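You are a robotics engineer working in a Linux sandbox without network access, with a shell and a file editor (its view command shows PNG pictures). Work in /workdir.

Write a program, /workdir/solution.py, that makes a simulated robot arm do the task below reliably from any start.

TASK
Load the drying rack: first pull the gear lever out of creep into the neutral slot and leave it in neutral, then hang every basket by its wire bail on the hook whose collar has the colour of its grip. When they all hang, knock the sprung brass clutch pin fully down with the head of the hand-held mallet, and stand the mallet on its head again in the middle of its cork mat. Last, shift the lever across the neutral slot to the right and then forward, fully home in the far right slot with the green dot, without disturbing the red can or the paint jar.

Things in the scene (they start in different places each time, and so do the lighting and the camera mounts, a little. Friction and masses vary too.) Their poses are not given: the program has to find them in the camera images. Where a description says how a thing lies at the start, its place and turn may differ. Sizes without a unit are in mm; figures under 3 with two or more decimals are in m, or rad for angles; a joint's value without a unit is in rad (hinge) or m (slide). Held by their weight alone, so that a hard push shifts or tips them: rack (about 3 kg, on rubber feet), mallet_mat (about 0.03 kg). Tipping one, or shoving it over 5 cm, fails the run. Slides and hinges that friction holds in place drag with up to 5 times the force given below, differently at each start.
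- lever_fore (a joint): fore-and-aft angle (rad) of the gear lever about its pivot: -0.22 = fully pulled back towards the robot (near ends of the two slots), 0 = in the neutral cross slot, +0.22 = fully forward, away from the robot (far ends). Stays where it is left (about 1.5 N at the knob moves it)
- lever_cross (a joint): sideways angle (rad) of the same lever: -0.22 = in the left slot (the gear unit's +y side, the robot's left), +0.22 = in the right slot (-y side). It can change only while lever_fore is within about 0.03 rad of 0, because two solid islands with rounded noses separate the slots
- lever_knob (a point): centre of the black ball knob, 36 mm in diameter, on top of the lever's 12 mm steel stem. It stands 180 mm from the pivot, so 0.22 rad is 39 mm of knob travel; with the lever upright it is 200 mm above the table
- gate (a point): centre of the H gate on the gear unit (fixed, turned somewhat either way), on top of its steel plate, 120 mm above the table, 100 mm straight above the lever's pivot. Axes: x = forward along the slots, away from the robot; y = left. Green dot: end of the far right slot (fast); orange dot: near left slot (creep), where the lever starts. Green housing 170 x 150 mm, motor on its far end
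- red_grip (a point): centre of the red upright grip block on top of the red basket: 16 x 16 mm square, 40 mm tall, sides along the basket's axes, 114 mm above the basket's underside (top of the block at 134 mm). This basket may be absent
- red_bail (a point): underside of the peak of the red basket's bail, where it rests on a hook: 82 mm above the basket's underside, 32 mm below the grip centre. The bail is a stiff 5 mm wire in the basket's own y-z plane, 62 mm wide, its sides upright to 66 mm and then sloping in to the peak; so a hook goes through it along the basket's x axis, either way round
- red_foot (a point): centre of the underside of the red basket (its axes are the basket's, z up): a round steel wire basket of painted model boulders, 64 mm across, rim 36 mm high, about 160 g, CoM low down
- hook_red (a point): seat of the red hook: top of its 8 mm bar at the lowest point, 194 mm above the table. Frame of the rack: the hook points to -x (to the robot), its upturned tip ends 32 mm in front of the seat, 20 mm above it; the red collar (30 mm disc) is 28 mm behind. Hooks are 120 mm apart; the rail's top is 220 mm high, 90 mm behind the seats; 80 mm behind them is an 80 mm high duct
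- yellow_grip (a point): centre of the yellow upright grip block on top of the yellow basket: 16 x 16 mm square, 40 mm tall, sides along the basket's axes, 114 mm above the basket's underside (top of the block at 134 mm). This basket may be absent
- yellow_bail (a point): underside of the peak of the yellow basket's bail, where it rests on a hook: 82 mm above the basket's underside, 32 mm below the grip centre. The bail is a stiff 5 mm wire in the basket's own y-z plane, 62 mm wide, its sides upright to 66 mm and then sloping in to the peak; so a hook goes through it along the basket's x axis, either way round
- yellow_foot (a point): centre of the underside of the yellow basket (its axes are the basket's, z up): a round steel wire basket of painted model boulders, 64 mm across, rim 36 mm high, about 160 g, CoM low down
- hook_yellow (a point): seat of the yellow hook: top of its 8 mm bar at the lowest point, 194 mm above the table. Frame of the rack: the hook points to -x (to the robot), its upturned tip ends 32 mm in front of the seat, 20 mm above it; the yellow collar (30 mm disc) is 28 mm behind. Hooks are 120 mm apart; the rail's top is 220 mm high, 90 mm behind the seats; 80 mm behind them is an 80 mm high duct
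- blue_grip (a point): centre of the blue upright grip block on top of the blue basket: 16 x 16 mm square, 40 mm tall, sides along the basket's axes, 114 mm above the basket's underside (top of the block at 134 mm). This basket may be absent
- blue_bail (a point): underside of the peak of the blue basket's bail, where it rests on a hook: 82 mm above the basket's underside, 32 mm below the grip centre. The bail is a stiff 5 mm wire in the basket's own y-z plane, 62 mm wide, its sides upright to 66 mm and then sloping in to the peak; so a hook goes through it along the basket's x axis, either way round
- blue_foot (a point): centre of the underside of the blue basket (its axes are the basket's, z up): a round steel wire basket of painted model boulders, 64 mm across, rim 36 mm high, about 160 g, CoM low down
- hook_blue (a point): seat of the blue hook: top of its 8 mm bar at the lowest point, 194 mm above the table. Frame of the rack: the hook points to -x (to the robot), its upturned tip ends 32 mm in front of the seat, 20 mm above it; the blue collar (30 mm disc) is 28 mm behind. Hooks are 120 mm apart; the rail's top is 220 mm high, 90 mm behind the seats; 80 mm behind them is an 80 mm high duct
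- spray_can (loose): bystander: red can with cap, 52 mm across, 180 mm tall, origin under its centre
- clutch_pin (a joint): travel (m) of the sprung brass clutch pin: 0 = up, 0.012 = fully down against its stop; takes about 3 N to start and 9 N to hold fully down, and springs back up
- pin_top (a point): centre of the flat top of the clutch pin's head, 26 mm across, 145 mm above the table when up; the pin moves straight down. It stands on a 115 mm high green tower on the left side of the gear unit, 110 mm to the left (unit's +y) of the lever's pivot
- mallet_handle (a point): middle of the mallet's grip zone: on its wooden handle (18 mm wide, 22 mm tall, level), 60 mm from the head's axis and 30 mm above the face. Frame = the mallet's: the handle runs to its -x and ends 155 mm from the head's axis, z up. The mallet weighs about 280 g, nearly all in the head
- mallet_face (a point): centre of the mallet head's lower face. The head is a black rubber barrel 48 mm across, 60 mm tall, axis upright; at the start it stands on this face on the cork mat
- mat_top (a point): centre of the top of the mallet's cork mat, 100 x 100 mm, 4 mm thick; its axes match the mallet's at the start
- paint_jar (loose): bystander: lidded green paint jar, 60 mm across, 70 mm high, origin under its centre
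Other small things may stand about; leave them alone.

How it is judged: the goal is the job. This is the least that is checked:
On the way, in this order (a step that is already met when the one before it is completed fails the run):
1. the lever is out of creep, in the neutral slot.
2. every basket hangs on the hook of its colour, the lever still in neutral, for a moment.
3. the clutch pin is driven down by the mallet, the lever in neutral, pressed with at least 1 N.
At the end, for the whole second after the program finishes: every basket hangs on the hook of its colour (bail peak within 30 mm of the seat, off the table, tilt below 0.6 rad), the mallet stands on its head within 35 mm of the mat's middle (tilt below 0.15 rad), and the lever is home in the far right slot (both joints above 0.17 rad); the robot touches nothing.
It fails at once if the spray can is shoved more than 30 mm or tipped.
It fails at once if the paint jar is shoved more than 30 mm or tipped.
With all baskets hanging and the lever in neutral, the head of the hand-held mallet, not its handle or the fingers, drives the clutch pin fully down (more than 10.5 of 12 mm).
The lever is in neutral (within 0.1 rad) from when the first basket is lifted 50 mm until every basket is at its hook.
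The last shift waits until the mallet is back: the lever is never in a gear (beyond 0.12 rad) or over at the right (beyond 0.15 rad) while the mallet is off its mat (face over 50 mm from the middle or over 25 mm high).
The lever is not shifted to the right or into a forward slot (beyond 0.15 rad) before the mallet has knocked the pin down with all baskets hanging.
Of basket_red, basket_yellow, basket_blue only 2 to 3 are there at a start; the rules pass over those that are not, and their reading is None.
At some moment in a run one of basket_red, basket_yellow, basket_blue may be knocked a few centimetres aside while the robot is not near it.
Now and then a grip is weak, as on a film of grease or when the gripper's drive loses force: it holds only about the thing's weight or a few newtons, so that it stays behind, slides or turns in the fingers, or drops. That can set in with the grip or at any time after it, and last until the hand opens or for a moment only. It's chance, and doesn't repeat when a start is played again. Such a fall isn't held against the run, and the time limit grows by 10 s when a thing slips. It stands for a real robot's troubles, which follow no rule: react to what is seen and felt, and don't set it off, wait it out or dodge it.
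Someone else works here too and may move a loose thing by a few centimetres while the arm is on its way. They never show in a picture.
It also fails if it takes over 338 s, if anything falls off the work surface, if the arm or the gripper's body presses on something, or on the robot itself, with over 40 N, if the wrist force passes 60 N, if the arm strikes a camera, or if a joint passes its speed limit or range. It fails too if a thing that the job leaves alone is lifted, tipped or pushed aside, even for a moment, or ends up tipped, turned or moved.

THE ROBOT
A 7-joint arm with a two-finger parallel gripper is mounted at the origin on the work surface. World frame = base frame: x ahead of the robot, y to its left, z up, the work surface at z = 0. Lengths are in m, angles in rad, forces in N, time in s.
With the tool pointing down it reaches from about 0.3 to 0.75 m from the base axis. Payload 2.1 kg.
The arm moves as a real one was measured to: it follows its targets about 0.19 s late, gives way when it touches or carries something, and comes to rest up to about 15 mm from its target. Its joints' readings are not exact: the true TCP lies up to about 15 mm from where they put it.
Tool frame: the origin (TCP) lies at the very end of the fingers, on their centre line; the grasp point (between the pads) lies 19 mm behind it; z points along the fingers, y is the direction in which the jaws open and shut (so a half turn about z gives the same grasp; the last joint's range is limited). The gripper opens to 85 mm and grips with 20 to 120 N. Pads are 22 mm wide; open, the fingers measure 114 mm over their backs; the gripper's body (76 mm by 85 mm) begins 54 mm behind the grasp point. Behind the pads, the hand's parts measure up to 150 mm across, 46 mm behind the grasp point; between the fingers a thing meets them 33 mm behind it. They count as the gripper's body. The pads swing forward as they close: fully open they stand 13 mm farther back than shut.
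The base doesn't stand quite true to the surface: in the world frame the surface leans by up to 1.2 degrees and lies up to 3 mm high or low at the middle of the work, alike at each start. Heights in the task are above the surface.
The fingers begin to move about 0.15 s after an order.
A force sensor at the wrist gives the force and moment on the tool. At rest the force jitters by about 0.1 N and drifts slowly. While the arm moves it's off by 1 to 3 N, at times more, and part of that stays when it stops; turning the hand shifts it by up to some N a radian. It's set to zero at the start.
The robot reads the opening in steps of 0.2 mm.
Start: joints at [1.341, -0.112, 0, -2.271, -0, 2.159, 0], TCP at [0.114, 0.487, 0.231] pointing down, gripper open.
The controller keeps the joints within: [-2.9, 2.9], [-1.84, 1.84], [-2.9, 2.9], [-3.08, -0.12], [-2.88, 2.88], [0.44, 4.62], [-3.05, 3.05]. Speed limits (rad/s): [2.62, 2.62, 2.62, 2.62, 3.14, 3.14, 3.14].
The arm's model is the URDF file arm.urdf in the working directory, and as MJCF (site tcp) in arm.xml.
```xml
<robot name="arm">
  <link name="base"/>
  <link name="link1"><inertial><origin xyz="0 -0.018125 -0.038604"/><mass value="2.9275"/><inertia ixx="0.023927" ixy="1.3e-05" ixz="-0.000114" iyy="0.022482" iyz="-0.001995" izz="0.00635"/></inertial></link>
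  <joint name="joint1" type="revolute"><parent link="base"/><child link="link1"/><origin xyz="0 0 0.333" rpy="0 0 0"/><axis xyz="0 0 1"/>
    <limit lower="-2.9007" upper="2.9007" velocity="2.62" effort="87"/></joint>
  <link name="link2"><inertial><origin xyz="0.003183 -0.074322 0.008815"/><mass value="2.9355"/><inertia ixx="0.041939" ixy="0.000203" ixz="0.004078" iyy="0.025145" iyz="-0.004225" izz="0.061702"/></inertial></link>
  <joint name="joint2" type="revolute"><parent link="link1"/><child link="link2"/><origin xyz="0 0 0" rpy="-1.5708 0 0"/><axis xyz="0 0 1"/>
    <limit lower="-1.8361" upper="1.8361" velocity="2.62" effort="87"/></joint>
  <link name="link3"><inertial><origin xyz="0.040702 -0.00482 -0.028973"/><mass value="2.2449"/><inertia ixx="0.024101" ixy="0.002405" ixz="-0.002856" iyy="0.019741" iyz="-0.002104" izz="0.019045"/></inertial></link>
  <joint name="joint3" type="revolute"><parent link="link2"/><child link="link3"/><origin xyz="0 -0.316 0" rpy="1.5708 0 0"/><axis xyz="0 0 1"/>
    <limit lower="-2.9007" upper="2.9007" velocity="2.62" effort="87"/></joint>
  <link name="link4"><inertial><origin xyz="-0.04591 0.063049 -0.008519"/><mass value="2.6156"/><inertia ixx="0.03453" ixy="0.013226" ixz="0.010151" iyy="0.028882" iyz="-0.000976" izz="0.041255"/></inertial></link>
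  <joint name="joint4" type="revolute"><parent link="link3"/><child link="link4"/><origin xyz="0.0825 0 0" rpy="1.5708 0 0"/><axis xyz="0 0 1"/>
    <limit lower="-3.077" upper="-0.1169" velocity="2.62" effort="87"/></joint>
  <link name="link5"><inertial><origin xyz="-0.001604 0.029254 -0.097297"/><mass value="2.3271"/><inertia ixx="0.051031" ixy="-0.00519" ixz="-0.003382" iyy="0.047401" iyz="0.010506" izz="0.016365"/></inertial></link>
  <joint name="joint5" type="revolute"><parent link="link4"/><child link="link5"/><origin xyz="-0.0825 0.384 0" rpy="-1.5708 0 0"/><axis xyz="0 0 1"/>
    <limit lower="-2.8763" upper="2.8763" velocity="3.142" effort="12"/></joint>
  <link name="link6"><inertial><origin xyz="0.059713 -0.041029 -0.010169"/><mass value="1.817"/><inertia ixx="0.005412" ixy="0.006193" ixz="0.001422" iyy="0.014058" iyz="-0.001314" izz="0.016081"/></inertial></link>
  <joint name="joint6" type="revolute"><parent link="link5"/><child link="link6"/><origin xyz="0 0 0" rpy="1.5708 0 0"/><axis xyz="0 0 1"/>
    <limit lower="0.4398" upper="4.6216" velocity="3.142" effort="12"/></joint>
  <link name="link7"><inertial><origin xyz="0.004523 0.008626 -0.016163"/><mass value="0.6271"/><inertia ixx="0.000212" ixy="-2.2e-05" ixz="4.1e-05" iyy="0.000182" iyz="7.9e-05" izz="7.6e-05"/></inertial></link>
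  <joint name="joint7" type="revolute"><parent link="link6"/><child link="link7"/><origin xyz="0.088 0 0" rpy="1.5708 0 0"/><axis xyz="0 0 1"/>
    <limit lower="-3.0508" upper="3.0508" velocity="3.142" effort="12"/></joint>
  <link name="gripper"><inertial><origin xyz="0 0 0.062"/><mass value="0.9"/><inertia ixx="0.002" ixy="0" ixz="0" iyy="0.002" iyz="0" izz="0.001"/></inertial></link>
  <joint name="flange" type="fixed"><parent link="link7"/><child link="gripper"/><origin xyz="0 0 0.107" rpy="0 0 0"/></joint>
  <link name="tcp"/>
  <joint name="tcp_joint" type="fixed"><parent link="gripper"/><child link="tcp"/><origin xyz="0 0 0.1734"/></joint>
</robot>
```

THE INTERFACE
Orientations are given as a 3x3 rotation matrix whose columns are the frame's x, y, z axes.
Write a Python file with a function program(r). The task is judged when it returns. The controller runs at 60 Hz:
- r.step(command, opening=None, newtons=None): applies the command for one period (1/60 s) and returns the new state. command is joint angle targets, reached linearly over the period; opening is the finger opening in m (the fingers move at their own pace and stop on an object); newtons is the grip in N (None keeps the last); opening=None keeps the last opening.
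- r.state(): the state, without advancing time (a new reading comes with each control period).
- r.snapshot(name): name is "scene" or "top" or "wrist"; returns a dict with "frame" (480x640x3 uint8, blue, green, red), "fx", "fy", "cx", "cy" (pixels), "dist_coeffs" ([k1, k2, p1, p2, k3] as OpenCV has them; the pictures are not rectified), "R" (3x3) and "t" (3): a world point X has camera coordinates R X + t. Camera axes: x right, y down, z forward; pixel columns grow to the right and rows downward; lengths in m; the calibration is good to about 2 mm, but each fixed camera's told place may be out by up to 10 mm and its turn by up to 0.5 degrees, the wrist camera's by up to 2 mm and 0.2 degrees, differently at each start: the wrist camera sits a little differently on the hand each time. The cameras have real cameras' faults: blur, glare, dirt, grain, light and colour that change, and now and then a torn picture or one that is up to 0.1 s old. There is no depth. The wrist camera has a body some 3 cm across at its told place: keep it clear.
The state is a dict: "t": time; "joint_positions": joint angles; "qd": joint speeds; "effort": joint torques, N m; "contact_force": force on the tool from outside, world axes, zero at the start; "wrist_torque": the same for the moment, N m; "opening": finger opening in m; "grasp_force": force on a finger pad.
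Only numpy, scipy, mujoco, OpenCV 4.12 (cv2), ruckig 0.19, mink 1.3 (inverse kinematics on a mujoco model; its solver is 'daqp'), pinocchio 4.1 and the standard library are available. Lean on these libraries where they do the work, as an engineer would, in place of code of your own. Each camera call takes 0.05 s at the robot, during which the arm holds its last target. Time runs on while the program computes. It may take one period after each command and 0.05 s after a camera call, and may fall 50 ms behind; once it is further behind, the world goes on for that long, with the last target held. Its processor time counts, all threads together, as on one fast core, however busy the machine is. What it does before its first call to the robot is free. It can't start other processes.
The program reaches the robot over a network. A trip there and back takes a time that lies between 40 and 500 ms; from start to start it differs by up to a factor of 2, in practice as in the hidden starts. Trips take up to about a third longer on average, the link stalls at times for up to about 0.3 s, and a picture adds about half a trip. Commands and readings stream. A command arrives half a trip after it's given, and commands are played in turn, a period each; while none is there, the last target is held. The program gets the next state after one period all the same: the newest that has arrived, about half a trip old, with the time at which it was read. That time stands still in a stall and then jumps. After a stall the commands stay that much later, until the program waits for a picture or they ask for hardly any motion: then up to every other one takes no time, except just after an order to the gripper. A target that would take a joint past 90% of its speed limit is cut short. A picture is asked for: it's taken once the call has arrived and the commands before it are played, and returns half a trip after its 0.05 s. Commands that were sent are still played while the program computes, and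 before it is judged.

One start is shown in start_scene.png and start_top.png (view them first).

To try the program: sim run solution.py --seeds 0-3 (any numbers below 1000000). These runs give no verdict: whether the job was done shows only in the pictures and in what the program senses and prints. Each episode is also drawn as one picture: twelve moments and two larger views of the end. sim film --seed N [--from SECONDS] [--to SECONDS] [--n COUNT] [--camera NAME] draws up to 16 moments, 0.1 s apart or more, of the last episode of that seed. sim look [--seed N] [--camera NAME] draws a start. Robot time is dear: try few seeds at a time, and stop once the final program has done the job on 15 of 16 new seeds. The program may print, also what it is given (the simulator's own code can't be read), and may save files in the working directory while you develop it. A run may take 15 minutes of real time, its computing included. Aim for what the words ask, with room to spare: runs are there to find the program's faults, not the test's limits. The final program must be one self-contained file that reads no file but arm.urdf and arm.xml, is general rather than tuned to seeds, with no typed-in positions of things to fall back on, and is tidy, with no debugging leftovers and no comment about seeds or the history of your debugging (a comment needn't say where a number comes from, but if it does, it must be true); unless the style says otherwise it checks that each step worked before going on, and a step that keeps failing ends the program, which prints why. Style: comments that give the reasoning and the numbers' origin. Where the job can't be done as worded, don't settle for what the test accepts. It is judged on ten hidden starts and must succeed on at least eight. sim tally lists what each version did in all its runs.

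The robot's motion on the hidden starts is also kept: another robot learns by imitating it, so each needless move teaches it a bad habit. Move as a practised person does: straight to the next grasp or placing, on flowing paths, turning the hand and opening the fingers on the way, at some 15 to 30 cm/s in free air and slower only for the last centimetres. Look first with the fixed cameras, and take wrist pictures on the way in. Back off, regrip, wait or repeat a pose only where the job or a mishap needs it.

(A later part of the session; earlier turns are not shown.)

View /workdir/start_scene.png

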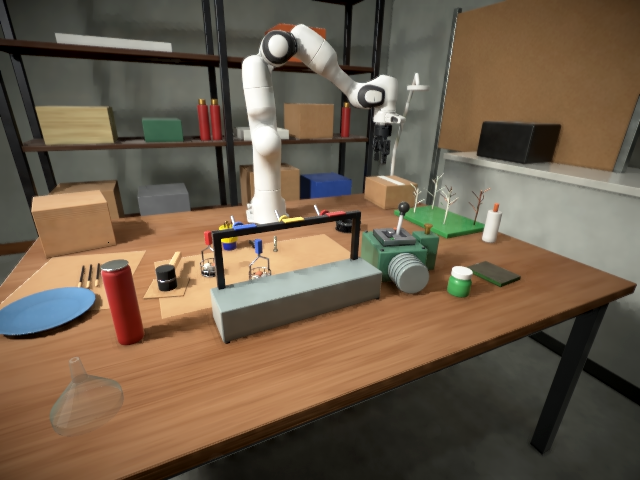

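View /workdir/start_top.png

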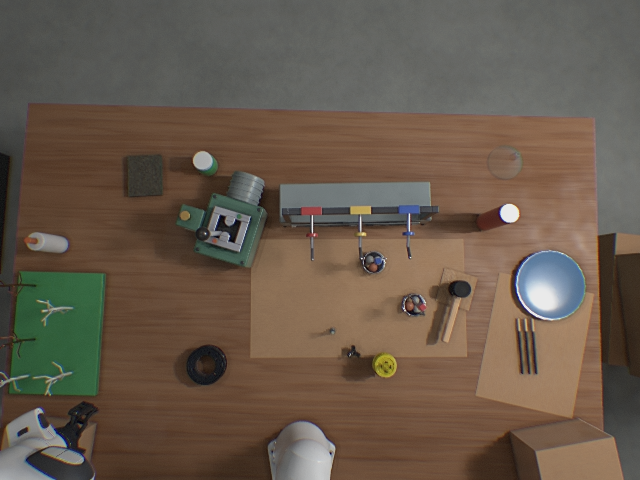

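```bash
cd /workdir; python - <<'E'
f='src/d_vision.py';s=open(f).read()
s=s.replace("scan(view, tub, [np.eye(4)], 8)","scan(view, tub, [np.eye(4)], 14)").replace("yaws(2.9, 13)","yaws(3.0, 23)").replace("fit.part_scores[1] > 0.6 and fit.part_scores[2] > 0.45 and","fit.score > 0.52 and")
open(f,'w').write(s)
E
cat > src/g_job.py <<'E'
# ------------------------------------------------------------------------------------ job

TRIES = 4
PAD = 19 * MM  # from the fingertips back to the grasp point
GEAR_ANGLE = 0.22
KNOB_WIDTH, GRIP_WIDTH, HANDLE_WIDTH = 36 * MM, 16 * MM, 18 * MM
KNOB_OPENING, GRIP_OPENING, HANDLE_OPENING = 0.075, 0.05, 0.06
BASKET_WEIGHT, MALLET_WEIGHT = 1.6, 2.7
# Between the pads a thing can slide and pitch, but hardly move sideways, roll or yaw.
HELD = np.array([6 * MM, 1.5 * MM, 6 * MM, 0.015, 0.2, 0.05])
HANGING = np.array([4 * MM, 2 * MM, 2 * MM, 0.1, 0.2, 0.25])


def grasp(frame, point, lean=0.0, width=0.0):
    """Tool pose with the pads at a point of a frame, jaws along its y and the camera on its -x side.

    `lean` swings the fingers from straight down towards the frame's x.
    """
    return frame @ pose(point, (0, -lean, 0)) @ pose(turn=(np.pi, 0, 0)) @ pose((PAD + pad_setback(width)) * UP)


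def backed(tool, distance, ahead=0.0):
    """The tool drawn back along its fingers; `ahead` puts what it aims at higher in the wrist picture."""
    return tool @ pose((ahead, 0, -distance))


def about(point, turn):
    return pose(point) @ turn @ pose(-point)


def covariance_about(point, spread):
    A = adjoint(pose(point))
    return A @ np.diag(spread ** 2) @ A.T


class Job:
    def __init__(self, robot):
        self.robot = robot
        self.belief = Belief()
        self.arm = Arm(robot, self.belief)
        self.cameras = {}
        self.boxes = {}  # of each thing that is an obstacle
        self.baskets, self.hung = {}, set()
        self.gear = self.lever = self.rack = self.mallet = self.mat = None
        self.lever_drag = 3.0  # first guess within the stated 1.5 to 7.5 N

    # ------------------------------------------------------------------------ looking

    def look(self, name):
        if name == 'wrist':
            self.arm.hold(0.2)  # a picture may be 0.1 s old, so the hand must have stopped by then
        picture = self.robot.snapshot(name)
        told = np.eye(4)
        told[:3, :3], told[:3, 3] = picture['R'], picture['t']
        state = self.arm.state = self.robot.state()
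        belief = self.belief
        belief.set_joints(state['joint_positions'])
        if name not in self.cameras:
            # The spreads are a little over half of the stated largest errors of the mounts.
            self.cameras[name] = (
                belief.add(belief.hand, inverse(told @ belief.hand.local), [1.2 * MM] * 3 + [0.002] * 3)
                if name == 'wrist' else belief.add(belief.base, inverse(told), [6 * MM] * 3 + [0.005] * 3))
        view = View(picture, self.cameras[name])
        if name == 'wrist':
            view.hide(belief.hand.T, finger_hulls(state['opening']))
        return view

    def learn(self, view, body, fit):
        self.belief.update(body, view.camera, fit)
        self.belief.set_joints(self.arm.state['joint_positions'])

    def relearn(self, view, body, fit, spread=STANDING, parent=None):
        """Take a thing's pose from this fit alone."""
        self.belief.reset(body, view.camera.T @ fit.in_camera, spread, parent)
        self.learn(view, body, fit)

    def track(self, view, body, least=0.45):
        """Look for a thing where it is expected, and learn from it if it is there."""
        covariance = self.belief.expect(body, view.camera)[1]
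        A = adjoint(pose(-body.parts[0].corners.mean(0)))
        reach = 3 * np.sqrt(np.diag(A @ covariance @ A.T)[:3].max())
        starts = [body.T] + view.best_places(body.parts, [body.T], reach, 1)
        fit = max((view.refine(body.parts, T, body.T, covariance) for T in starts), key=lambda f: f.score)
        if fit.score < least or not self.plausible(view, body, fit):
            return False
        self.learn(view, body, fit)
        return True

    def plausible(self, view, body, fit):
        x = offset(body.T, fit.T)
        return x @ np.linalg.solve(self.belief.expect(body, view.camera)[1], x) < 30

    def refind(self, view, body, turns, least=0.5):
        """Look for a standing thing that may have been moved some centimetres."""
        places = view.best_places(body.parts[:1], [body.T], 0.08, 2, each=2)
        fit = view.search(body.parts, distinct([body.T] + places, 6 * MM), turns, self.standing(view, body))
        if fit.score < least:
            return False
        (self.learn if self.plausible(view, body, fit) else self.relearn)(view, body, fit)
        return True

    def standing(self, view, body):
        return self.belief.expect(body, view.camera)[1] + STANDING_COVARIANCE

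    def see(self, find):
        """Take wrist pictures until `find` succeeds in one; a single picture may be torn or old."""
        return any(find(self.look('wrist')) for _ in range(3))

    def enter(self, view, fit, parts, boxes):
        body = self.belief.add(None, fit.T, STANDING, parts)
        self.relearn(view, body, fit)
        self.boxes[body] = boxes
        return body

    def survey(self):
        for _ in range(2 * TRIES):
            view = self.look('top')
            gear, rack, mallet = survey_gear(view), survey_rack(view), survey_mallet(view)
            baskets = survey_baskets(view, Obstacles([(gear.T, GEAR_BOXES), (rack.T, RACK_BOXES)]))
            if min(gear.score, rack.score) > 0.55 and mallet.score > 0.7 and len(baskets) >= 2:
                break
        else:
            raise Failure('the top camera does not show the gear unit, the rack, the mallet and two baskets')
        can = survey_can(view)
        self.gear = self.enter(view, gear, GEAR_PARTS, GEAR_BOXES)
        self.rack = self.enter(view, rack, RACK_PARTS, RACK_BOXES)
        self.mallet = self.enter(view, mallet, MALLET_PARTS, MALLET_BOXES)
        self.baskets = {c: self.enter(view, fit, BASKET_PARTS[c], BASKET_BOXES) for c, fit in baskets.items()}
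        if can.score > 0.5:
            self.enter(view, can, CAN_PARTS, CAN_BOXES)
        self.mat = self.belief.add(None, self.mallet.T, STANDING * (0.2, 0.2, 1, 1, 1, 0.1), MAT_PARTS)
        self.lever = self.belief.add(self.gear, self.lever_pose(-GEAR_ANGLE, -GEAR_ANGLE), np.zeros(6), LEVER_PARTS)
        self.boxes[self.lever] = LEVER_BOXES

    # ------------------------------------------------------------------------- moving

    def obstacles(self, without=None):
        return Obstacles([(body.T, boxes) for body, boxes in self.boxes.items() if body is not without])

    def travel(self, goal, opening):
        """Bring the empty hand to a pose, opening it on the way."""
        start = self.arm.target
        spheres = hand_spheres(max(opening, self.arm.opening))
        self.arm.opening = opening
        path = route(start, -0.005 * start[:3, 2], -0.005 * goal[:3, 2], goal, spheres, self.obstacles())
        self.arm.follow(path, first=0.2, last=0.15)

    def take(self, body, width, newtons, weight):
        """Close on a thing, which from then on moves with the hand."""
        if not self.arm.close(width, newtons):
            return False
        in_hand = inverse(self.arm.tool) @ body.T
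        in_hand[1, 3] = 0  # the jaws centre it
        self.belief.reset(body, self.arm.tool @ in_hand, HELD, self.belief.hand)
        self.arm.push = weight * UP
        return True

    def let_go(self, body, opening):
        self.arm.release(opening)
        self.belief.reset(body, self.arm.tool @ body.local if body.parent else body.T, STANDING)

    def lost(self, state):
        return state['opening'] < GRIP_WIDTH - 5 * MM

    def carry(self, body, goal, spheres, arrive):
        """Bring a held thing to a pose; False if it leaves the fingers on the way."""
        moving = np.vstack([hand_spheres(GRIP_WIDTH), moved_spheres(body.local, spheres)])
        path = route(self.arm.target, 0.015 * UP, arrive, goal @ inverse(body.local), moving, self.obstacles(body))
        return self.arm.follow(path, last=0.12, stop=self.lost)

    # -------------------------------------------------------------------------- lever

    @staticmethod
    def lever_pose(fore, cross):
        return pose(PIVOT, (cross, fore, 0))

    def lever_angles(self, knob):
        x, y, _ = apply(inverse(self.gear.T), knob) / KNOB[2]
        return np.arcsin([x, -y])

    def knob_grasp(self, fore, cross):
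        """The hand leans with the lever, so the knob need not turn between the pads."""
        return grasp(self.gear.T @ self.lever_pose(fore, cross), KNOB, width=KNOB_WIDTH)

    def over_knob(self, knob):
        return backed(grasp(upright(knob, yaw_of(self.gear.T)), (0, 0, 0)), 0.075)

    def find_lever(self, view):
        if not self.track(view, self.gear):
            return False
        self.belief.reset(self.lever, self.lever.T, (0, 0, 0, 0.15, 0.15, 0), self.gear)
        return self.track(view, self.lever, least=0.55)

    def read_lever(self):
        if not self.see(self.find_lever):
            raise Failure('the wrist camera does not show the gate and the knob')
        return self.lever_angles(apply(self.lever.T, KNOB))

    def stroke(self, start, end, knob_in_hand, overdrive):
        """Push the held knob straight to the angles `end`, against a drag that is learnt from the lag."""
        arm = self.arm
        goal = self.knob_grasp(*end)
        way = (end - start) / np.linalg.norm(end - start)
        along = self.gear.T[:3, :3] @ (way[0], -way[1], 0)
        arm.push = (self.lever_drag + overdrive) * along
        arm.follow(curve(arm.target, goal), speed=0.07)
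        for _ in range(TRIES):
            arm.settle()
            if arm.state['opening'] < KNOB_WIDTH - 5 * MM:
                return False
            short = (end - self.lever_angles(apply(arm.tool, knob_in_hand))) @ way * KNOB[2]
            if short < 3 * MM:
                return True
            self.lever_drag = min(self.lever_drag + 450 * short, 12)  # the tool gives about 1 mm per 0.45 N
            arm.push = (self.lever_drag + overdrive) * along
        return False

    def shift(self, fore, cross):
        """Bring the lever to these angles by way of the neutral slot, and check it by eye."""
        arm, goal = self.arm, np.array([fore, cross])
        self.travel(self.over_knob(apply(self.lever.T, KNOB)), KNOB_OPENING)
        now = self.read_lever()
        for _ in range(TRIES):
            hold = self.knob_grasp(*now)
            arm.follow(curve(arm.target, backed(hold, 0.04), hold))
            if arm.close(KNOB_WIDTH, 50):
                knob_in_hand = apply(inverse(arm.tool) @ self.lever.T, KNOB)
                corners = [(0, now[1]), (0, cross), goal] if abs(now[1] - cross) > 0.1 else [goal]
                for corner in np.array(corners):
                    if np.abs(corner - now).max() > 0.035:
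                        # A little more force at the end of a slot seats the lever fully.
                        if not self.stroke(now, corner, knob_in_hand, 2.0 if corner[0] > 0 else 0.0):
                            break
                        now = corner
            arm.push = np.zeros(3)
            arm.release(KNOB_OPENING)
            self.lever.local = self.lever_pose(*now)
            arm.follow(curve(arm.target, backed(arm.target, 0.04), self.over_knob(apply(self.lever.T, KNOB))), last=0.15)
            now = self.read_lever()
            short = np.where(goal > 0, goal - now, np.abs(goal - now))
            if short[0] < 0.035 and short[1] < (0.035 if cross else 0.1):
                return
        raise Failure(f'the lever stays at {now.round(2)} instead of {goal}')

    # ------------------------------------------------------------------------ baskets

    def on_hook(self, colour, x, z, pitch):
        """Pose of a basket whose bail peak is x mm behind and z mm above the seat of its hook."""
        return self.rack.T @ pose(np.array([x, HOOK_Y[colour], SEAT_Z + z]) * MM) @ pitched(pitch) @ pose(-BAIL)

    def threading(self, colour):
        """Basket poses from in front of the hook down to its seat.

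        The hook has to pass between the bail and the rim. With the tub swung back 0.25 rad the bail may be
        21 to 48 mm above the seat as it passes the tip, so it is led through the middle of that.
        """
        return [self.on_hook(colour, *at) for at in ((-80, 38, 0.25), (-35, 37, 0.25), (-8, 30, 0.2), (-1, 14, 0.05), (-1, 1, 0))]

    def plan_basket_grasp(self, colour):
        """Best grasp as (room around the hand, pose to look from, grasp); under a hook the hand must lean."""
        basket = self.baskets[colour]
        obstacles, spheres = self.obstacles(basket), hand_spheres(GRIP_OPENING)
        options = []
        for half_turn, lean in itertools.product((0, np.pi), np.arange(0.3, 1.21, 0.1)):
            frame = upright(basket.T[:3, 3], yaw_of(basket.T) + half_turn)
            if abs(yaw_of(frame)) > 1.9:
                continue
            # A steep hand holds the block a little high, to keep the fingertips off the bail and the collar.
            hold = grasp(frame, GRIP + (0.005 - 0.005 * lean) * UP, lean)
            watch = backed(grasp(frame, GRIP, lean), 0.09, 0.01) @ pitched(-max(lean - 0.7, 0))
            room = obstacles.clearance([hold, backed(hold, 0.02), backed(hold, 0.045), watch], spheres)
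            options.append((min(room, 0.02) - 0.012 * lean - 0.002 * abs(yaw_of(frame)), room, watch, hold))
        return max(options, key=lambda option: option[0])[1:]

    def hook_room(self, colour):
        """Room that the other baskets on the table leave for hanging this one."""
        others = [(b.T, BASKET_BOXES) for c, b in self.baskets.items() if c != colour and c not in self.hung]
        return Obstacles(others).clearance(self.threading(colour), BASKET_SPHERES) if others else np.inf

    def next_basket(self):
        """The nearest basket of those that no other is in the way of."""
        def merit(colour):
            distance = np.linalg.norm((self.baskets[colour].T - self.arm.target)[:3, 3])
            return 3 * min(self.plan_basket_grasp(colour)[0], 0.015) + min(self.hook_room(colour), 0.02) - 0.01 * distance
        return max((c for c in self.baskets if c not in self.hung), key=merit)

    def find_basket(self, view, colour):
        self.track(view, self.rack)
        return self.refind(view, self.baskets[colour], yaws(3.0, 23))

    def pick_basket(self, colour):
        arm, basket = self.arm, self.baskets[colour]
        for _ in range(TRIES):
            self.travel(self.plan_basket_grasp(colour)[1], GRIP_OPENING)
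            if not self.see(lambda view: self.find_basket(view, colour)):
                return False
            room, watch, hold = self.plan_basket_grasp(colour)
            change = offset(arm.target, watch)
            if np.linalg.norm(change[:3]) < 0.055 and np.linalg.norm(change[3:]) < 0.6:
                break
        if room < -3 * MM:
            raise Failure(f'there is no room for the hand at the {colour} basket')
        arm.follow(curve(arm.target, backed(hold, 0.055), backed(hold, 0.03), hold))
        return self.take(basket, GRIP_WIDTH, 80, BASKET_WEIGHT)

    def find_held(self, view, body, point):
        """Measure how a thing sits in the fingers, in which it may have slid or swung."""
        covariance = covariance_about(point, HELD)
        fit = view.refine(body.parts, body.T, body.T, covariance)
        slips = [pose(-drop * UP) @ about(point, pitched(a)) for a in np.linspace(-0.5, 0.5, 9) for drop in (0, 0.012, 0.024)]
        slipped = view.search(body.parts, [body.T], slips, covariance, body.T)
        if slipped.score > fit.score + 0.03:
            fit = slipped
        if fit.score < 0.45:
            return False
        body.local = inverse(self.belief.hand.T) @ fit.T
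        return True

    def find_hook(self, view, colour):
        basket = self.baskets[colour]
        if not self.find_held(view, basket, GRIP):
            return False
        view.hide(basket.T, [np.vstack([part.corners for part in basket.parts])])
        self.track(view, self.rack)
        return True

    def find_hanging(self, view, colour):
        basket, seated = self.baskets[colour], self.on_hook(colour, 0, 0, 0)
        if seated[:3, 1] @ basket.T[:3, 1] < 0:
            seated = seated @ upright((0, 0, 0), np.pi)
        swings = [about(BAIL, pitched(a) @ turn) for a in np.linspace(-0.3, 0.3, 5) for turn in yaws(0.3, 3)]
        fit = view.search(basket.parts, [seated], swings, covariance_about(BAIL, HANGING), seated)
        if fit.score < 0.45 or np.linalg.norm(apply(fit.T, BAIL) - apply(seated, BAIL)) > 0.02:
            return False
        view.hide(fit.T, [np.vstack([part.corners for part in basket.parts])])
        self.belief.reset(basket, seated, np.zeros(6), self.rack)
        self.track(view, self.rack)
        return True

    def hang_basket(self, colour):
        arm, basket = self.arm, self.baskets[colour]
        # The hook takes the bail either way round, so the basket keeps the way it was picked up.
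        way_round = upright((0, 0, 0), 0 if basket.local[1, 1] < 0 else np.pi)
        if not self.carry(basket, self.threading(colour)[0] @ way_round, BASKET_SPHERES, -0.005 * self.rack.T[:3, 0]):
            return False
        if not self.see(lambda view: self.find_hook(view, colour)):
            return False
        tools = [T @ way_round @ inverse(basket.local) for T in self.threading(colour)]
        free = arm.state['contact_force']
        if not arm.follow(curve(arm.target, *tools), speed=0.12, last=0.04,
                          stop=lambda s: self.lost(s) or np.linalg.norm(s['contact_force'] - free) > 7):
            return False
        self.let_go(basket, GRIP_OPENING)
        away = shifted(backed(arm.target, 0.05), -0.02 * self.rack.T[:3, 0])
        arm.follow(curve(arm.target, backed(arm.target, 0.03), away), last=0.15)
        return self.see(lambda view: self.find_hanging(view, colour))

    def load_rack(self):
        while len(self.hung) < len(self.baskets):
            colour = self.next_basket()
            if not (self.pick_basket(colour) and self.hang_basket(colour)):
                raise Failure(f'the {colour} basket does not hang')
            self.hung.add(colour)

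    # ------------------------------------------------------------------------- mallet

    def plan_mallet_grasp(self):
        obstacles, spheres = self.obstacles(self.mallet), hand_spheres(HANDLE_OPENING)
        options = []
        for lean in np.arange(0, 0.51, 0.1):
            hold = grasp(self.mallet.T, HANDLE, lean)
            watch = backed(hold, 0.11, 0.015)
            room = obstacles.clearance([hold, backed(hold, 0.05), watch], spheres)
            options.append((min(room, 0.02) - 0.02 * lean, watch, hold))
        return max(options, key=lambda option: option[0])[1:]

    def find_mallet(self, view):
        if not self.refind(view, self.mallet, yaws(0.6, 25), least=0.6):
            return False
        view.hide(self.mallet.T, [part.corners for part in MALLET_PARTS])
        self.track(view, self.mat, least=0.35)
        return True

    def pick_mallet(self):
        self.travel(self.plan_mallet_grasp()[0], HANDLE_OPENING)
        if not self.see(self.find_mallet):
            return False
        hold = self.plan_mallet_grasp()[1]
        self.arm.follow(curve(self.arm.target, backed(hold, 0.07), backed(hold, 0.04), hold))
        return self.take(self.mallet, HANDLE_WIDTH, 120, MALLET_WEIGHT)

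    def knock(self):
        arm, mallet = self.arm, self.mallet

        def over_pin(height):
            return self.gear.T @ pose(PIN_TOP + height * UP)

        if not self.carry(mallet, over_pin(0.03), MALLET_SPHERES, 0.015 * UP):
            return False
        if not self.see(lambda view: self.find_held(view, mallet, HANDLE)):
            return False
        free = arm.state['contact_force']
        arm.follow(curve(arm.target, *[over_pin(h) @ inverse(mallet.local) for h in (0.015, -0.036)]), speed=0.09, last=0.09)
        return arm.wait(lambda s: s['contact_force'][2] - free[2] > 12, lasting=0.05, patience=1.2)

    def stand_mallet(self):
        arm, mallet = self.arm, self.mallet
        if not self.carry(mallet, shifted(self.mat.T, 0.03 * UP), MALLET_SPHERES, 0.015 * UP):
            return False
        if not self.see(lambda view: self.find_held(view, mallet, HANDLE)):
            return False
        arm.follow(curve(arm.target, *[shifted(self.mat.T, h * UP) @ inverse(mallet.local) for h in (0.015, 0)]), last=0.04)
        self.let_go(mallet, HANDLE_OPENING)
        arm.follow(curve(arm.target, backed(arm.target, 0.05), backed(arm.target, 0.11, 0.015)), last=0.15)
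        self.belief.reset(mallet, self.mat.T, STANDING)
        return self.see(self.find_mallet) and np.linalg.norm((mallet.T - self.mat.T)[:3, 3]) < 0.02

    def use_mallet(self):
        if not (self.pick_mallet() and self.knock() and self.stand_mallet()):
            raise Failure('mallet')

    def run(self):
        self.survey()
        # In the middle of the neutral slot the lever can't slip into a gear and leaves room at the pin.
        self.shift(0, 0)
        self.load_rack()
        self.use_mallet()
        self.shift(GEAR_ANGLE, GEAR_ANGLE)


def program(r):
    cv2.setNumThreads(1)
    try:
        Job(r).run()
    except Failure as failure:
        print('Stopped:', failure)
E
sed -i 's/^MAT_HEIGHT = 4 \* MM/MAT_HEIGHT = 4 * MM\nHANDLE = np.array([-60, 0, 30]) * MM/' src/b_models.py
cat > dev/trace.py <<'E'


# ---- development tracing, appended to a copy of the solution
import pickle,time,traceback,os
np.set_printoptions(precision=3,suppress=True,linewidth=200)
class Rec:
    def __init__(s,r): s.r=r;s.log=[];s.pics=[];s.job=None;s.txt=[];s.hook=None
    def state(s): return s.r.state()
    def step(s,c,o=None,n=None):
        if s.hook: o,n=s.hook(s,o,n)
        st=s.r.step(c,o,n);s.log.append((np.array(c),st,s.job.arm.q.copy()));return st
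    def snapshot(s,n):
        p=s.r.snapshot(n);q=dict(p);q.update(name=n,state=s.r.state(),i=len(s.log),fits=[]);s.pics.append(q);return p
    def say(s,*a): s.txt.append('%.1f '%s.r.state()['t']+' '.join(map(str,a)))
def sh(T): return '%s r%s'%(np.round(T[:3,3]*1e3,1),np.round(cv2.Rodrigues(T[:3,:3])[0].ravel(),2))
HOOK=None
def program(r):
    cv2.setNumThreads(1);R=Rec(r);J=R.job=Job(R);R.hook=HOOK;R.stack=[];R.count={}
    def nm(b):
        for k,v in [*vars(J).items(),*J.baskets.items()]:
            if v is b: return k
        return ''
    if not hasattr(View,'_r'): View._r=View.refine
    def refine(v,parts,*a):
        f=View._r(v,parts,*a)
        k=[k for k,P in [('gear',GEAR_PARTS),('rack',RACK_PARTS),('lever',LEVER_PARTS),('mallet',MALLET_PARTS),('mat',MAT_PARTS),('can',CAN_PARTS),*BASKET_PARTS.items()] if P is parts]
        if k:R.pics[-1]['fits'].append((k[0],f.in_camera,f.score))
        return f
    View.refine=refine
    def wrap(n):
        f=getattr(J,n)
        def g(*a,**k):
            n0=len(R.pics[-1]['fits']) if R.pics else 0;b=[x for x in a if isinstance(x,Body)];v=[x for x in a if isinstance(x,View)]
            T0=inverse(v[0].camera.T)@b[0].T if b and v else None
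            R.stack.append(n);R.count[n]=R.count.get(n,0)+1;out=f(*a,**k);R.stack.pop();e=''
            if v:
                fs=R.pics[-1]['fits'][n0:];who=nm(b[0]) if b else a[1] if len(a)>1 and isinstance(a[1],str) else 'mallet'
                e='pic%d %.2f'%(len(R.pics)-1,max([x[2] for x in fs if x[0]==who]+[0]))
                if n=='find_hanging' and fs:
                    x=max([x for x in fs if x[0]==who],key=lambda x:x[2]);e+=' bail '+sh(inverse(J.on_hook(who,0,0,0)@pose(BAIL))@v[0].camera.T@x[1]@pose(BAIL))
            if T0 is not None:
                P=pose(a[2] if n=='find_held' else (0,0,.19) if b[0] is J.rack else (0,0,0));e+=' d'+sh(inverse(T0@P)@inverse(v[0].camera.T)@b[0].T@P)
            if n=='stroke': e='drag %.1f at %s'%(J.lever_drag,J.lever_angles(apply(J.arm.tool,a[2])))
            if n=='take': e='open %.1f'%(J.arm.state['opening']*1e3)
            if n=='knock' and J.mallet.parent: J.arm.tool;e='face '+sh(inverse(J.gear.T@pose(PIN_TOP))@J.mallet.T)+' F%s'%J.arm.state['contact_force']
            if n=='stand_mallet': e=sh(inverse(J.mat.T)@J.mallet.T)
            R.say(n,*[nm(x) if isinstance(x,Body) else x for x in a if isinstance(x,(Body,str))],'->',out,e);return out
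        setattr(J,n,g)
    for n in 'survey track refind find_held find_hanging find_fallen read_lever stroke take carry travel pick_basket hang_basket pick_mallet knock stand_mallet set_down overview shift'.split():
        if hasattr(J,n):wrap(n)
    try: J.run();R.say('DONE')
    except Failure as e: R.say('Stopped:',e)
    except Exception: R.say(traceback.format_exc()[-900:])
    finally:
        R.say('cal',J.belief.calibration*1e3,sh(J.belief.bodies[0].local),cv2.Rodrigues(J.belief.base.T[:3,:3])[0].ravel())
        tag='%d'%int(abs(R.pics[0]['t'][0])*1e7);open('/workdir/data/%s.txt'%tag,'w').write('\n'.join(R.txt)+'\n')
        pickle.dump((R.log,R.pics),open('/workdir/data/%s.pkl'%tag,'wb'));print('TAG',tag);print(R.txt[-2])
E
cat > dev/run.sh <<'E'
#!/bin/bash
# usage: run.sh seeds [extra file]
cd /workdir; cat src/*.py > solution.py; cat solution.py dev/trace.py $2 > dev/traced.py
sim run dev/traced.py --seeds $1 > /tmp/out.txt 2>&1
awk '/^seed [0-9]+:/{s=$2;sub(":","",s)} /TAG/{system("mv data/"$2".pkl data/run"s".pkl; mv data/"$2".txt data/run"s".txt")}' /tmp/out.txt
grep -v -e TAG -e printed: /tmp/out.txt | sed 's/(forces smoothed.*limit)//'
E
chmod +x dev/run.sh
cat > dev/t3.py <<'E'
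# kinematic dry run of the planning on the surveyed layouts
exec(open('/workdir/dev/common.py').read())
LAY=pickle.load(open('data/lay.pkl','rb'))
class Fake:
    def __init__(s): s.s=dict(t=0,joint_positions=np.array([1.341,-.112,0,-2.271,0,2.159,0]),qd=np.zeros(7),contact_force=np.zeros(3),opening=.085,grasp_force=0);s.vmax=0;s.c=None
    def state(s):return s.s
    def step(s,c,o,n):
        if s.c is not None:s.vmax=max(s.vmax,np.abs(c-s.c).max()*60)
        s.c=c;s.s=dict(s.s,t=s.s['t']+DT,joint_positions=s.J.arm.q.copy(),opening=max(o,.036));return s.s
for sd in (map(int,sys.argv[1:]) if sys.argv[1:] else LAY):
    g,r,c,m,b=LAY[sd];F=Fake();J=F.J=Job(F);B=J.belief
    def add(T,P,bx): x=B.add(None,T,STANDING,P);J.boxes[x]=bx;return x
    J.gear=add(g,GEAR_PARTS,GEAR_BOXES);J.rack=add(r,RACK_PARTS,RACK_BOXES);J.can=add(c,CAN_PARTS,CAN_BOXES);J.mallet=add(m,MALLET_PARTS,MALLET_BOXES);J.mat=B.add(None,m,STANDING)
    J.baskets={k:add(T if abs(yaw_of(T))<1.05 else upright(T[:3,3],0),None,BASKET_BOXES) for k,T in b.items()}
    J.lever=B.add(J.gear,J.lever_pose(-.22,-.22),np.zeros(6));J.boxes[J.lever]=LEVER_BOXES
    J.survey=J.overview=lambda *a:None;J.see=lambda f:True;J.arm.close=lambda *a:setattr(J.arm,'opening',0) or True;J.arm.wait=lambda *a,**k:True
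    f0=J.arm.follow;out=[]
    def follow(path,**k):
        who=sys._getframe(1).f_code.co_name;held=[x for x in J.boxes if x.parent is B.hand];sp=hand_spheres(max(J.arm.opening,.016));skip=held[0] if held else None
        if held and who=='carry':sp=np.vstack([sp,moved_spheres(skip.local,MALLET_SPHERES if skip is J.mallet else BASKET_SPHERES)])
        if not held and who!='travel': skip=min([J.lever,J.mallet,*J.baskets.values()],key=lambda x:Obstacles([(x.T,J.boxes[x])]).clearance(path,sp))
        cl=J.obstacles(skip).clearance(path,sp);Q=J.arm.solve(path);L=np.linalg.norm(np.diff(path[:,:3,3],axis=0),axis=1).sum();D=np.linalg.norm((path[0]-path[-1])[:3,3]);t=F.s['t']
        o=f0(path,**k);tv=np.abs(np.diff(Q,axis=0)).sum(0)
        if cl<.008 or tv.max()>2.3 or L>1.8*D or sys.argv[1:]:out.append('%s cl%d L%d/%d q%d=%.1f %.1fs'%(who,cl*1e3,L*100,D*100,tv.argmax()+1,tv.max(),F.s['t']-t))
        return o
    J.arm.follow=follow;h0=J.hang_basket
    def hang(c):
        if J.hook_room(c)<.01:out.append('HOOKROOM %d'%(J.hook_room(c)*1e3))
        return h0(c)
    J.hang_basket=hang;t=time.process_time()
    try:J.run()
    except Failure as e:out.append('FAIL '+str(e))
    if out:print(sd,'%.0fs cpu%.1f v%.1f'%(F.s['t'],time.process_time()-t,F.vmax),'; '.join(out))
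E
export OMP_NUM_THREADS=1; python dev/t2.py >/tmp/t2.txt; python dev/t3.py 1; python dev/t3.py
```

```text
1 43s cpu0.8 v1.4 travel cl42 L40/40 q1=0.9 1.9s; shift cl17 L7/7 q5=0.4 0.9s; stroke cl32 L3/3 q4=0.3 0.9s; stroke cl34 L3/3 q7=0.3 0.9s; shift cl44 L7/7 q6=0.2 0.8s; travel cl29 L19/18 q7=0.6 1.2s; pick_basket cl55 L8/8 q2=0.2 1.0s; carry cl33 L22/21 q7=1.4 1.8s; hang_basket cl0 L9/8 q6=0.4 1.3s; hang_basket cl15 L6/5 q2=0.2 0.7s; travel cl29 L16/16 q7=0.9 1.2s; pick_basket cl63 L8/8 q6=0.2 1.0s; carry cl33 L38/37 q7=1.5 2.1s; hang_basket cl0 L9/8 q6=0.4 1.3s; hang_basket cl15 L6/5 q2=0.2 0.7s; travel cl29 L28/28 q7=0.6 1.5s; pick_basket cl144 L8/8 q2=0.3 1.0s; carry cl33 L22/21 q6=0.8 1.4s; hang_basket cl0 L9/8 q6=0.4 1.3s; hang_basket cl15 L6/5 q2=0.2 0.7s; travel cl25 L37/36 q1=0.6 1.8s; pick_mallet cl58 L11/11 q6=0.2 1.1s; carry cl16 L73/67 q1=1.2 3.3s; knock cl16 L6/6 q6=0.2 1.1s; carry cl-42 L82/66 q2=1.3 3.6s; stand_mallet cl58 L3/3 q2=0.1 0.8s; stand_mallet cl57 L11/11 q6=0.2 0.9s; travel cl27 L55/55 q1=1.0 2.5s; shift cl44 L7/7 q6=0.2 0.9s; stroke cl50 L3/3 q7=0.4 0.9s; stroke cl40 L3/3 q4=0.3 0.9s; shift cl40 L7/7 q5=0.3 0.8s
0 46s cpu0.8 v1.7 carry cl20 L18/16 q7=2.4 2.6s; hang_basket cl0 L9/8 q1=0.8 1.8s; hang_basket cl0 L9/8 q6=0.4 1.3s; pick_basket cl2 L8/8 q5=0.4 1.0s; carry cl1 L20/15 q7=1.8 2.1s; hang_basket cl0 L9/8 q6=0.4 1.3s; carry cl-42 L87/71 q1=1.5 3.8s
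1 43s cpu0.8 v1.4 hang_basket cl0 L9/8 q6=0.4 1.3s; hang_basket cl0 L9/8 q6=0.4 1.3s; hang_basket cl0 L9/8 q6=0.4 1.3s; carry cl-42 L82/66 q2=1.3 3.6s
2 48s cpu0.8 v1.6 hang_basket cl0 L9/8 q6=0.4 1.3s; hang_basket cl0 L9/8 q5=0.9 1.6s; hang_basket cl0 L9/8 q6=0.4 1.3s; carry cl-42 L102/87 q1=1.8 4.3s
3 13s cpu0.3 v2.4 hang_basket cl0 L9/8 q5=0.6 1.4s; FAIL the path leaves the reach of the arm
4 10s cpu0.2 v2.0 FAIL the path leaves the reach of the arm
5 50s cpu0.9 v1.4 hang_basket cl0 L9/8 q6=0.4 1.3s; hang_basket cl0 L9/8 q6=0.4 1.3s; pick_basket cl3 L9/8 q7=0.7 1.2s; carry cl3 L19/15 q7=3.2 3.4s; hang_basket cl0 L9/8 q5=1.4 2.0s; carry cl-42 L103/88 q7=1.8 4.4s
6 48s cpu0.9 v1.4 hang_basket cl0 L9/8 q6=0.4 1.3s; hang_basket cl0 L9/8 q6=0.4 1.3s; hang_basket cl0 L9/8 q6=0.5 1.3s; carry cl-43 L110/95 q2=2.0 4.6s
7 46s cpu0.8 v1.4 hang_basket cl0 L9/8 q6=0.4 1.3s; hang_basket cl0 L9/8 q6=0.4 1.3s; hang_basket cl0 L9/8 q6=0.4 1.3s; carry cl-42 L105/90 q2=1.9 4.4s
8 48s cpu0.9 v1.5 carry cl19 L27/21 q7=2.4 2.8s; hang_basket cl0 L9/8 q6=0.4 1.3s; hang_basket cl0 L9/8 q6=0.5 1.3s; hang_basket cl0 L9/8 q6=0.5 1.3s; carry cl-42 L106/90 q2=2.1 4.5s
9 15s cpu0.3 v2.6 hang_basket cl0 L9/8 q5=0.6 1.4s; travel cl2 L17/10 q7=0.8 1.2s; FAIL there is no room for the hand at the red basket
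10 44s cpu0.8 v1.5 hang_basket cl0 L9/8 q6=0.4 1.3s; hang_basket cl0 L9/8 q6=0.4 1.3s; hang_basket cl0 L9/8 q6=0.4 1.3s; carry cl-42 L89/73 q7=1.4 3.8s
11 41s cpu0.7 v2.5 hang_basket cl0 L9/8 q6=0.4 1.3s; hang_basket cl0 L9/8 q5=0.9 1.7s; carry cl-43 L86/66 q7=1.7 3.8s
12 38s cpu0.7 v1.5 hang_basket cl0 L9/8 q4=0.4 1.3s; hang_basket cl0 L9/8 q6=0.4 1.3s; carry cl-43 L86/70 q7=1.5 3.8s
13 42s cpu0.7 v1.6 hang_basket cl0 L9/8 q6=0.4 1.3s; hang_basket cl0 L9/8 q6=0.4 1.3s; carry cl-42 L109/95 q2=1.8 4.6s
14 37s cpu0.7 v1.5 hang_basket cl0 L9/8 q4=0.4 1.3s; hang_basket cl0 L9/8 q6=0.4 1.3s; carry cl-43 L93/77 q1=1.6 4.0s
15 45s cpu0.7 v1.6 hang_basket cl0 L9/8 q6=0.4 1.3s; carry cl12 L21/17 q7=3.4 3.5s; hang_basket cl0 L9/8 q5=1.5 1.9s; travel cl21 L50/48 q5=2.9 3.9s; carry cl-43 L95/78 q2=1.7 4.1s
16 38s cpu0.7 v1.6 hang_basket cl0 L9/8 q6=0.4 1.3s; hang_basket cl0 L9/8 q6=0.4 1.3s; carry cl-42 L91/74 q2=1.6 3.9s
17 45s cpu0.8 v1.7 hang_basket cl0 L9/8 q6=0.4 1.3s; hang_basket cl0 L9/8 q6=0.4 1.3s; hang_basket cl0 L9/8 q6=0.4 1.3s; carry cl-42 L96/80 q7=1.4 4.1s
18 46s cpu0.8 v1.6 hang_basket cl0 L9/8 q6=0.4 1.3s; hang_basket cl0 L9/8 q6=0.4 1.3s; hang_basket cl0 L9/8 q6=0.4 1.3s; carry cl-42 L100/84 q2=1.6 4.2s
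19 45s cpu0.8 v1.5 hang_basket cl0 L9/8 q6=0.4 1.3s; hang_basket cl0 L9/8 q6=0.4 1.3s; hang_basket cl0 L9/8 q6=0.4 1.3s; carry cl-42 L97/81 q1=1.4 4.2s
20 38s cpu0.7 v1.4 hang_basket cl0 L9/8 q6=0.4 1.3s; hang_basket cl0 L9/8 q6=0.4 1.3s; carry cl-42 L91/75 q1=1.3 3.9s
21 20s cpu0.4 v1.8 hang_basket cl0 L9/8 q5=0.6 1.4s; HOOKROOM -10; carry cl-4 L45/37 q2=1.1 2.2s; hang_basket cl0 L9/8 q6=0.5 1.3s; FAIL the path leaves the reach of the arm
22 45s cpu0.8 v1.6 hang_basket cl0 L9/8 q6=0.4 1.3s; hang_basket cl0 L9/8 q4=0.4 1.3s; hang_basket cl0 L9/8 q6=0.4 1.3s; carry cl-42 L104/89 q2=1.9 4.4s
23 42s cpu0.7 v1.7 hang_basket cl0 L9/8 q6=0.6 1.4s; hang_basket cl0 L9/8 q6=0.4 1.3s; carry cl-42 L98/83 q7=1.7 4.2s
24 45s cpu0.8 v1.4 hang_basket cl0 L9/8 q6=0.4 1.3s; hang_basket cl0 L9/8 q6=0.4 1.3s; hang_basket cl0 L9/8 q6=0.4 1.3s; carry cl-43 L99/84 q7=1.7 4.2s
25 43s cpu0.8 v1.6 hang_basket cl0 L9/8 q4=0.5 1.3s; hang_basket cl0 L9/8 q6=0.4 1.3s; hang_basket cl0 L9/8 q6=0.4 1.3s; carry cl-42 L83/66 q2=1.4 3.6s
26 39s cpu0.6 v1.4 travel cl28 L24/24 q7=2.5 2.5s; hang_basket cl0 L9/8 q5=0.8 1.6s; hang_basket cl0 L9/8 q6=0.4 1.3s; carry cl-43 L86/70 q7=1.4 3.7s
27 48s cpu0.8 v1.7 hang_basket cl0 L9/8 q6=0.4 1.3s; hang_basket cl0 L9/8 q6=0.4 1.3s; hang_basket cl0 L9/8 q6=0.4 1.3s; carry cl-42 L103/88 q7=1.7 4.4s
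28 37s cpu0.6 v1.8 hang_basket cl0 L9/8 q6=0.4 1.3s; hang_basket cl0 L9/8 q6=0.4 1.3s; carry cl-42 L92/77 q1=1.5 4.0s
29 46s cpu0.8 v1.5 hang_basket cl0 L9/8 q6=0.4 1.3s; hang_basket cl0 L9/8 q6=0.4 1.3s; hang_basket cl0 L9/8 q6=0.4 1.3s; carry cl-43 L98/83 q2=1.8 4.2s
30 39s cpu0.6 v1.5 hang_basket cl0 L9/8 q6=0.4 1.3s; hang_basket cl0 L9/8 q6=0.4 1.3s; carry cl-43 L98/83 q1=1.6 4.2s
31 49s cpu0.8 v1.5 carry cl18 L17/16 q7=3.0 3.1s; hang_basket cl0 L9/8 q5=1.6 2.1s; hang_basket cl0 L9/8 q6=0.4 1.3s; hang_basket cl0 L9/8 q6=0.4 1.3s; carry cl-42 L100/85 q1=1.6 4.2s
32 38s cpu0.7 v1.6 hang_basket cl0 L9/8 q6=0.4 1.3s; hang_basket cl0 L9/8 q6=0.4 1.3s; carry cl-43 L98/83 q2=1.7 4.2s
33 38s cpu0.7 v1.5 hang_basket cl0 L9/8 q6=0.4 1.3s; hang_basket cl0 L9/8 q6=0.4 1.3s; carry cl-43 L97/81 q2=1.7 4.1s
34 37s cpu0.6 v1.6 hang_basket cl0 L9/8 q6=0.4 1.3s; hang_basket cl0 L9/8 q6=0.4 1.3s; carry cl-42 L88/71 q2=1.3 3.8s
35 40s cpu0.6 v1.8 hang_basket cl0 L9/8 q6=0.4 1.3s; hang_basket cl0 L9/8 q6=0.4 1.3s; carry cl18 L82/79 q2=2.9 4.6s; carry cl-43 L93/77 q2=1.8 4.0s
36 46s cpu0.8 v1.8 hang_basket cl0 L9/8 q6=0.4 1.3s; hang_basket cl0 L9/8 q6=0.4 1.3s; hang_basket cl0 L9/8 q6=0.4 1.3s; carry cl-43 L100/86 q2=1.7 4.3s
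37 43s cpu0.8 v1.5 hang_basket cl0 L9/8 q6=0.4 1.3s; hang_basket cl0 L9/8 q4=0.4 1.3s; hang_basket cl0 L9/8 q6=0.4 1.3s; carry cl-43 L89/74 q7=1.8 3.9s
38 39s cpu0.6 v1.5 hang_basket cl0 L9/8 q6=0.4 1.3s; hang_basket cl0 L9/8 q6=0.4 1.3s; carry cl-43 L94/78 q2=1.8 4.0s
39 47s cpu0.8 v1.4 hang_basket cl0 L9/8 q6=0.4 1.3s; hang_basket cl0 L9/8 q6=0.4 1.3s; hang_basket cl0 L9/8 q6=0.4 1.3s; carry cl-43 L108/93 q7=1.7 4.5s
40 15s cpu0.3 v2.1 travel cl25 L30/29 q7=2.7 2.8s; carry cl18 L18/16 q3=2.5 3.1s; hang_basket cl0 L9/8 q7=1.6 1.9s; FAIL the path leaves the reach of the arm
41 39s cpu0.7 v1.4 hang_basket cl0 L9/8 q6=0.5 1.3s; hang_basket cl0 L9/8 q6=0.4 1.3s; carry cl-43 L88/72 q7=1.4 3.8s
42 45s cpu0.8 v1.5 hang_basket cl0 L9/8 q6=0.4 1.3s; hang_basket cl0 L9/8 q6=0.4 1.3s; hang_basket cl0 L9/8 q6=0.4 1.3s; carry cl-42 L105/90 q1=1.6 4.4s
43 46s cpu0.8 v1.6 hang_basket cl0 L9/8 q6=0.4 1.3s; hang_basket cl0 L9/8 q6=0.4 1.3s; hang_basket cl0 L9/8 q4=0.4 1.3s; carry cl-43 L104/89 q1=1.7 4.4s
44 45s cpu0.8 v1.4 hang_basket cl0 L9/8 q6=0.4 1.3s; hang_basket cl0 L9/8 q6=0.4 1.3s; hang_basket cl0 L9/8 q6=0.4 1.3s; carry cl-42 L104/89 q7=1.8 4.4s
45 39s cpu0.7 v1.3 hang_basket cl0 L9/8 q6=0.4 1.3s; hang_basket cl0 L9/8 q6=0.4 1.3s; carry cl-42 L100/81 q2=2.0 4.3s
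46 43s cpu0.7 v2.1 hang_basket cl0 L9/8 q5=0.9 1.5s; travel cl26 L13/13 q7=2.5 2.6s; hang_basket cl0 L9/8 q6=0.4 1.3s; carry cl-42 L97/80 q2=1.9 4.2s
47 45s cpu0.8 v1.5 hang_basket cl0 L9/8 q6=0.5 1.4s; hang_basket cl0 L9/8 q6=0.5 1.3s; hang_basket cl0 L9/8 q4=0.5 1.3s; carry cl-42 L96/81 q2=1.6 4.1s
48 37s cpu0.6 v1.4 hang_basket cl0 L9/8 q6=0.4 1.3s; hang_basket cl0 L9/8 q6=0.4 1.3s; carry cl-42 L95/79 q1=1.6 4.1s
49 38s cpu0.6 v1.5 hang_basket cl0 L9/8 q6=0.4 1.3s; hang_basket cl0 L9/8 q6=0.4 1.3s; carry cl-42 L92/77 q1=1.5 4.0s
50 49s cpu0.8 v1.7 hang_basket cl0 L9/8 q6=0.3 1.3s; pick_basket cl7 L9/9 q7=0.7 1.3s; carry cl2 L26/23 q6=0.8 1.8s; hang_basket cl0 L9/8 q7=0.6 1.3s; travel cl32 L15/14 q7=2.4 2.5s; hang_basket cl0 L9/8 q6=0.4 1.3s; carry cl-43 L108/91 q2=2.1 4.6s
51 45s cpu0.8 v1.4 hang_basket cl0 L9/8 q6=0.4 1.3s; hang_basket cl0 L9/8 q6=0.4 1.3s; hang_basket cl0 L9/8 q6=0.4 1.3s; carry cl16 L91/87 q1=2.3 4.5s; carry cl-43 L101/86 q2=1.8 4.3s
52 47s cpu0.8 v1.5 hang_basket cl0 L9/8 q6=0.4 1.3s; hang_basket cl0 L9/8 q6=0.4 1.3s; hang_basket cl0 L9/8 q6=0.4 1.3s; carry cl-43 L110/95 q2=1.9 4.6s
53 44s cpu0.8 v1.9 hang_basket cl0 L9/8 q6=0.4 1.3s; hang_basket cl0 L9/8 q6=0.4 1.3s; hang_basket cl0 L9/8 q6=0.4 1.3s; carry cl-43 L92/76 q7=1.4 4.0s
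54 39s cpu0.7 v1.6 hang_basket cl0 L9/8 q6=0.5 1.3s; hang_basket cl0 L9/8 q6=0.4 1.3s; carry cl-42 L99/82 q2=1.8 4.2s
55 40s cpu0.7 v1.6 hang_basket cl0 L9/8 q6=0.4 1.3s; hang_basket cl0 L9/8 q4=0.4 1.3s; carry cl-43 L92/76 q2=1.6 4.0s
56 44s cpu0.8 v1.5 hang_basket cl0 L9/8 q6=0.4 1.3s; hang_basket cl0 L9/8 q6=0.4 1.3s; hang_basket cl0 L9/8 q6=0.4 1.3s; carry cl-43 L90/74 q1=1.3 3.9s
57 45s cpu0.8 v1.6 hang_basket cl0 L9/8 q6=0.4 1.3s; hang_basket cl0 L9/8 q6=0.4 1.3s; hang_basket cl0 L9/8 q6=0.4 1.3s; carry cl-43 L88/70 q2=1.6 3.8s
58 39s cpu0.6 v1.4 hang_basket cl0 L9/8 q6=0.4 1.3s; hang_basket cl0 L9/8 q6=0.4 1.3s; carry cl-43 L84/68 q7=1.9 3.7s
59 46s cpu0.8 v1.4 hang_basket cl0 L9/8 q6=0.4 1.3s; hang_basket cl0 L9/8 q6=0.4 1.3s; hang_basket cl0 L9/8 q6=0.4 1.3s; carry cl16 L90/87 q1=2.5 4.6s; carry cl-42 L100/85 q2=1.9 4.3s
60 40s cpu0.6 v1.6 hang_basket cl0 L9/8 q4=0.4 1.3s; hang_basket cl0 L9/8 q6=0.4 1.3s; carry cl-42 L96/81 q1=1.5 4.1s
61 21s cpu0.4 v1.4 hang_basket cl0 L9/8 q6=0.4 1.3s; hang_basket cl0 L9/8 q6=0.4 1.3s; travel cl5 L21/14 q7=2.1 2.3s; FAIL there is no room for the hand at the yellow basket
62 20s cpu0.4 v1.3 hang_basket cl0 L9/8 q6=0.4 1.3s; HOOKROOM -15; hang_basket cl0 L9/8 q6=0.4 1.3s; travel cl-10 L22/8 q6=0.6 1.3s; FAIL there is no room for the hand at the red basket
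63 38s cpu0.7 v1.4 hang_basket cl0 L9/8 q6=0.4 1.3s; hang_basket cl0 L9/8 q6=0.4 1.3s; carry cl-43 L94/77 q7=1.5 4.1s
64 43s cpu0.7 v1.6 hang_basket cl0 L9/8 q5=0.7 1.4s; travel cl34 L23/23 q7=2.6 2.8s; hang_basket cl0 L9/8 q6=0.4 1.3s; carry cl-42 L100/86 q2=1.6 4.3s
65 42s cpu0.8 v1.4 hang_basket cl0 L9/8 q6=0.4 1.3s; hang_basket cl0 L9/8 q6=0.4 1.3s; hang_basket cl0 L9/8 q6=0.4 1.3s; carry cl-43 L94/78 q1=1.5 4.0s
66 25s cpu0.5 v2.3 hang_basket cl0 L9/8 q5=0.5 1.3s; hang_basket cl0 L9/8 q4=0.6 1.4s; hang_basket cl0 L9/8 q5=0.4 1.3s; FAIL the path leaves the reach of the arm
67 9s cpu0.2 v1.4 FAIL the path leaves the reach of the arm
68 46s cpu0.8 v1.4 hang_basket cl0 L9/8 q6=0.4 1.3s; hang_basket cl0 L9/8 q6=0.4 1.3s; hang_basket cl0 L9/8 q6=0.4 1.3s; carry cl-43 L101/87 q2=2.0 4.3s
69 10s cpu0.2 v1.5 FAIL the path leaves the reach of the arm
70 38s cpu0.6 v1.6 hang_basket cl0 L9/8 q6=0.4 1.3s; hang_basket cl0 L9/8 q6=0.4 1.3s; carry cl-43 L84/67 q7=1.5 3.7s
71 40s cpu0.7 v1.4 hang_basket cl0 L9/8 q6=0.4 1.3s; hang_basket cl0 L9/8 q5=1.3 1.8s; carry cl-43 L91/76 q7=1.9 3.9s
72 48s cpu0.8 v1.5 hang_basket cl0 L9/8 q6=0.4 1.3s; hang_basket cl0 L9/8 q6=0.4 1.3s; hang_basket cl0 L9/8 q6=0.4 1.3s; carry cl-43 L110/95 q2=2.0 4.6s
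73 44s cpu0.8 v1.5 hang_basket cl0 L9/8 q6=0.4 1.3s; hang_basket cl0 L9/8 q4=0.4 1.3s; hang_basket cl0 L9/8 q6=0.4 1.3s; carry cl-42 L86/69 q7=1.6 3.7s
74 41s cpu0.7 v1.4 hang_basket cl0 L9/8 q6=0.5 1.4s; hang_basket cl0 L9/8 q6=0.4 1.3s; carry cl-42 L96/80 q2=1.7 4.1s
75 44s cpu0.9 v1.6 hang_basket cl0 L9/8 q4=0.4 1.3s; hang_basket cl0 L9/8 q6=0.4 1.3s; hang_basket cl0 L9/8 q6=0.4 1.3s; carry cl-42 L86/71 q1=1.3 3.8s
76 46s cpu0.9 v1.6 hang_basket cl0 L9/8 q6=0.4 1.3s; hang_basket cl0 L9/8 q6=0.4 1.3s; hang_basket cl0 L9/8 q6=0.4 1.3s; carry cl-43 L100/83 q2=1.9 4.3s
77 29s cpu0.6 v2.1 HOOKROOM 1; hang_basket cl0 L9/8 q6=0.4 1.3s; travel cl5 L19/13 q5=1.4 2.2s; pick_basket cl0 L9/9 q7=1.4 2.0s; carry cl-1 L36/26 q1=1.0 1.9s; hang_basket cl0 L9/8 q5=0.5 1.3s; pick_basket cl4 L8/8 q5=0.2 1.0s; carry cl-8 L35/20 q7=1.5 2.2s; hang_basket cl0 L9/8 q4=0.6 1.4s; FAIL the path leaves the reach of the arm
78 39s cpu0.7 v1.7 hang_basket cl0 L9/8 q6=0.4 1.3s; hang_basket cl0 L9/8 q6=0.4 1.3s; carry cl-42 L105/90 q1=1.6 4.4s
79 45s cpu0.8 v1.8 hang_basket cl0 L9/8 q6=0.4 1.3s; hang_basket cl0 L9/8 q6=0.4 1.3s; hang_basket cl0 L9/8 q6=0.4 1.3s; carry cl-42 L97/78 q2=1.8 4.2s
```

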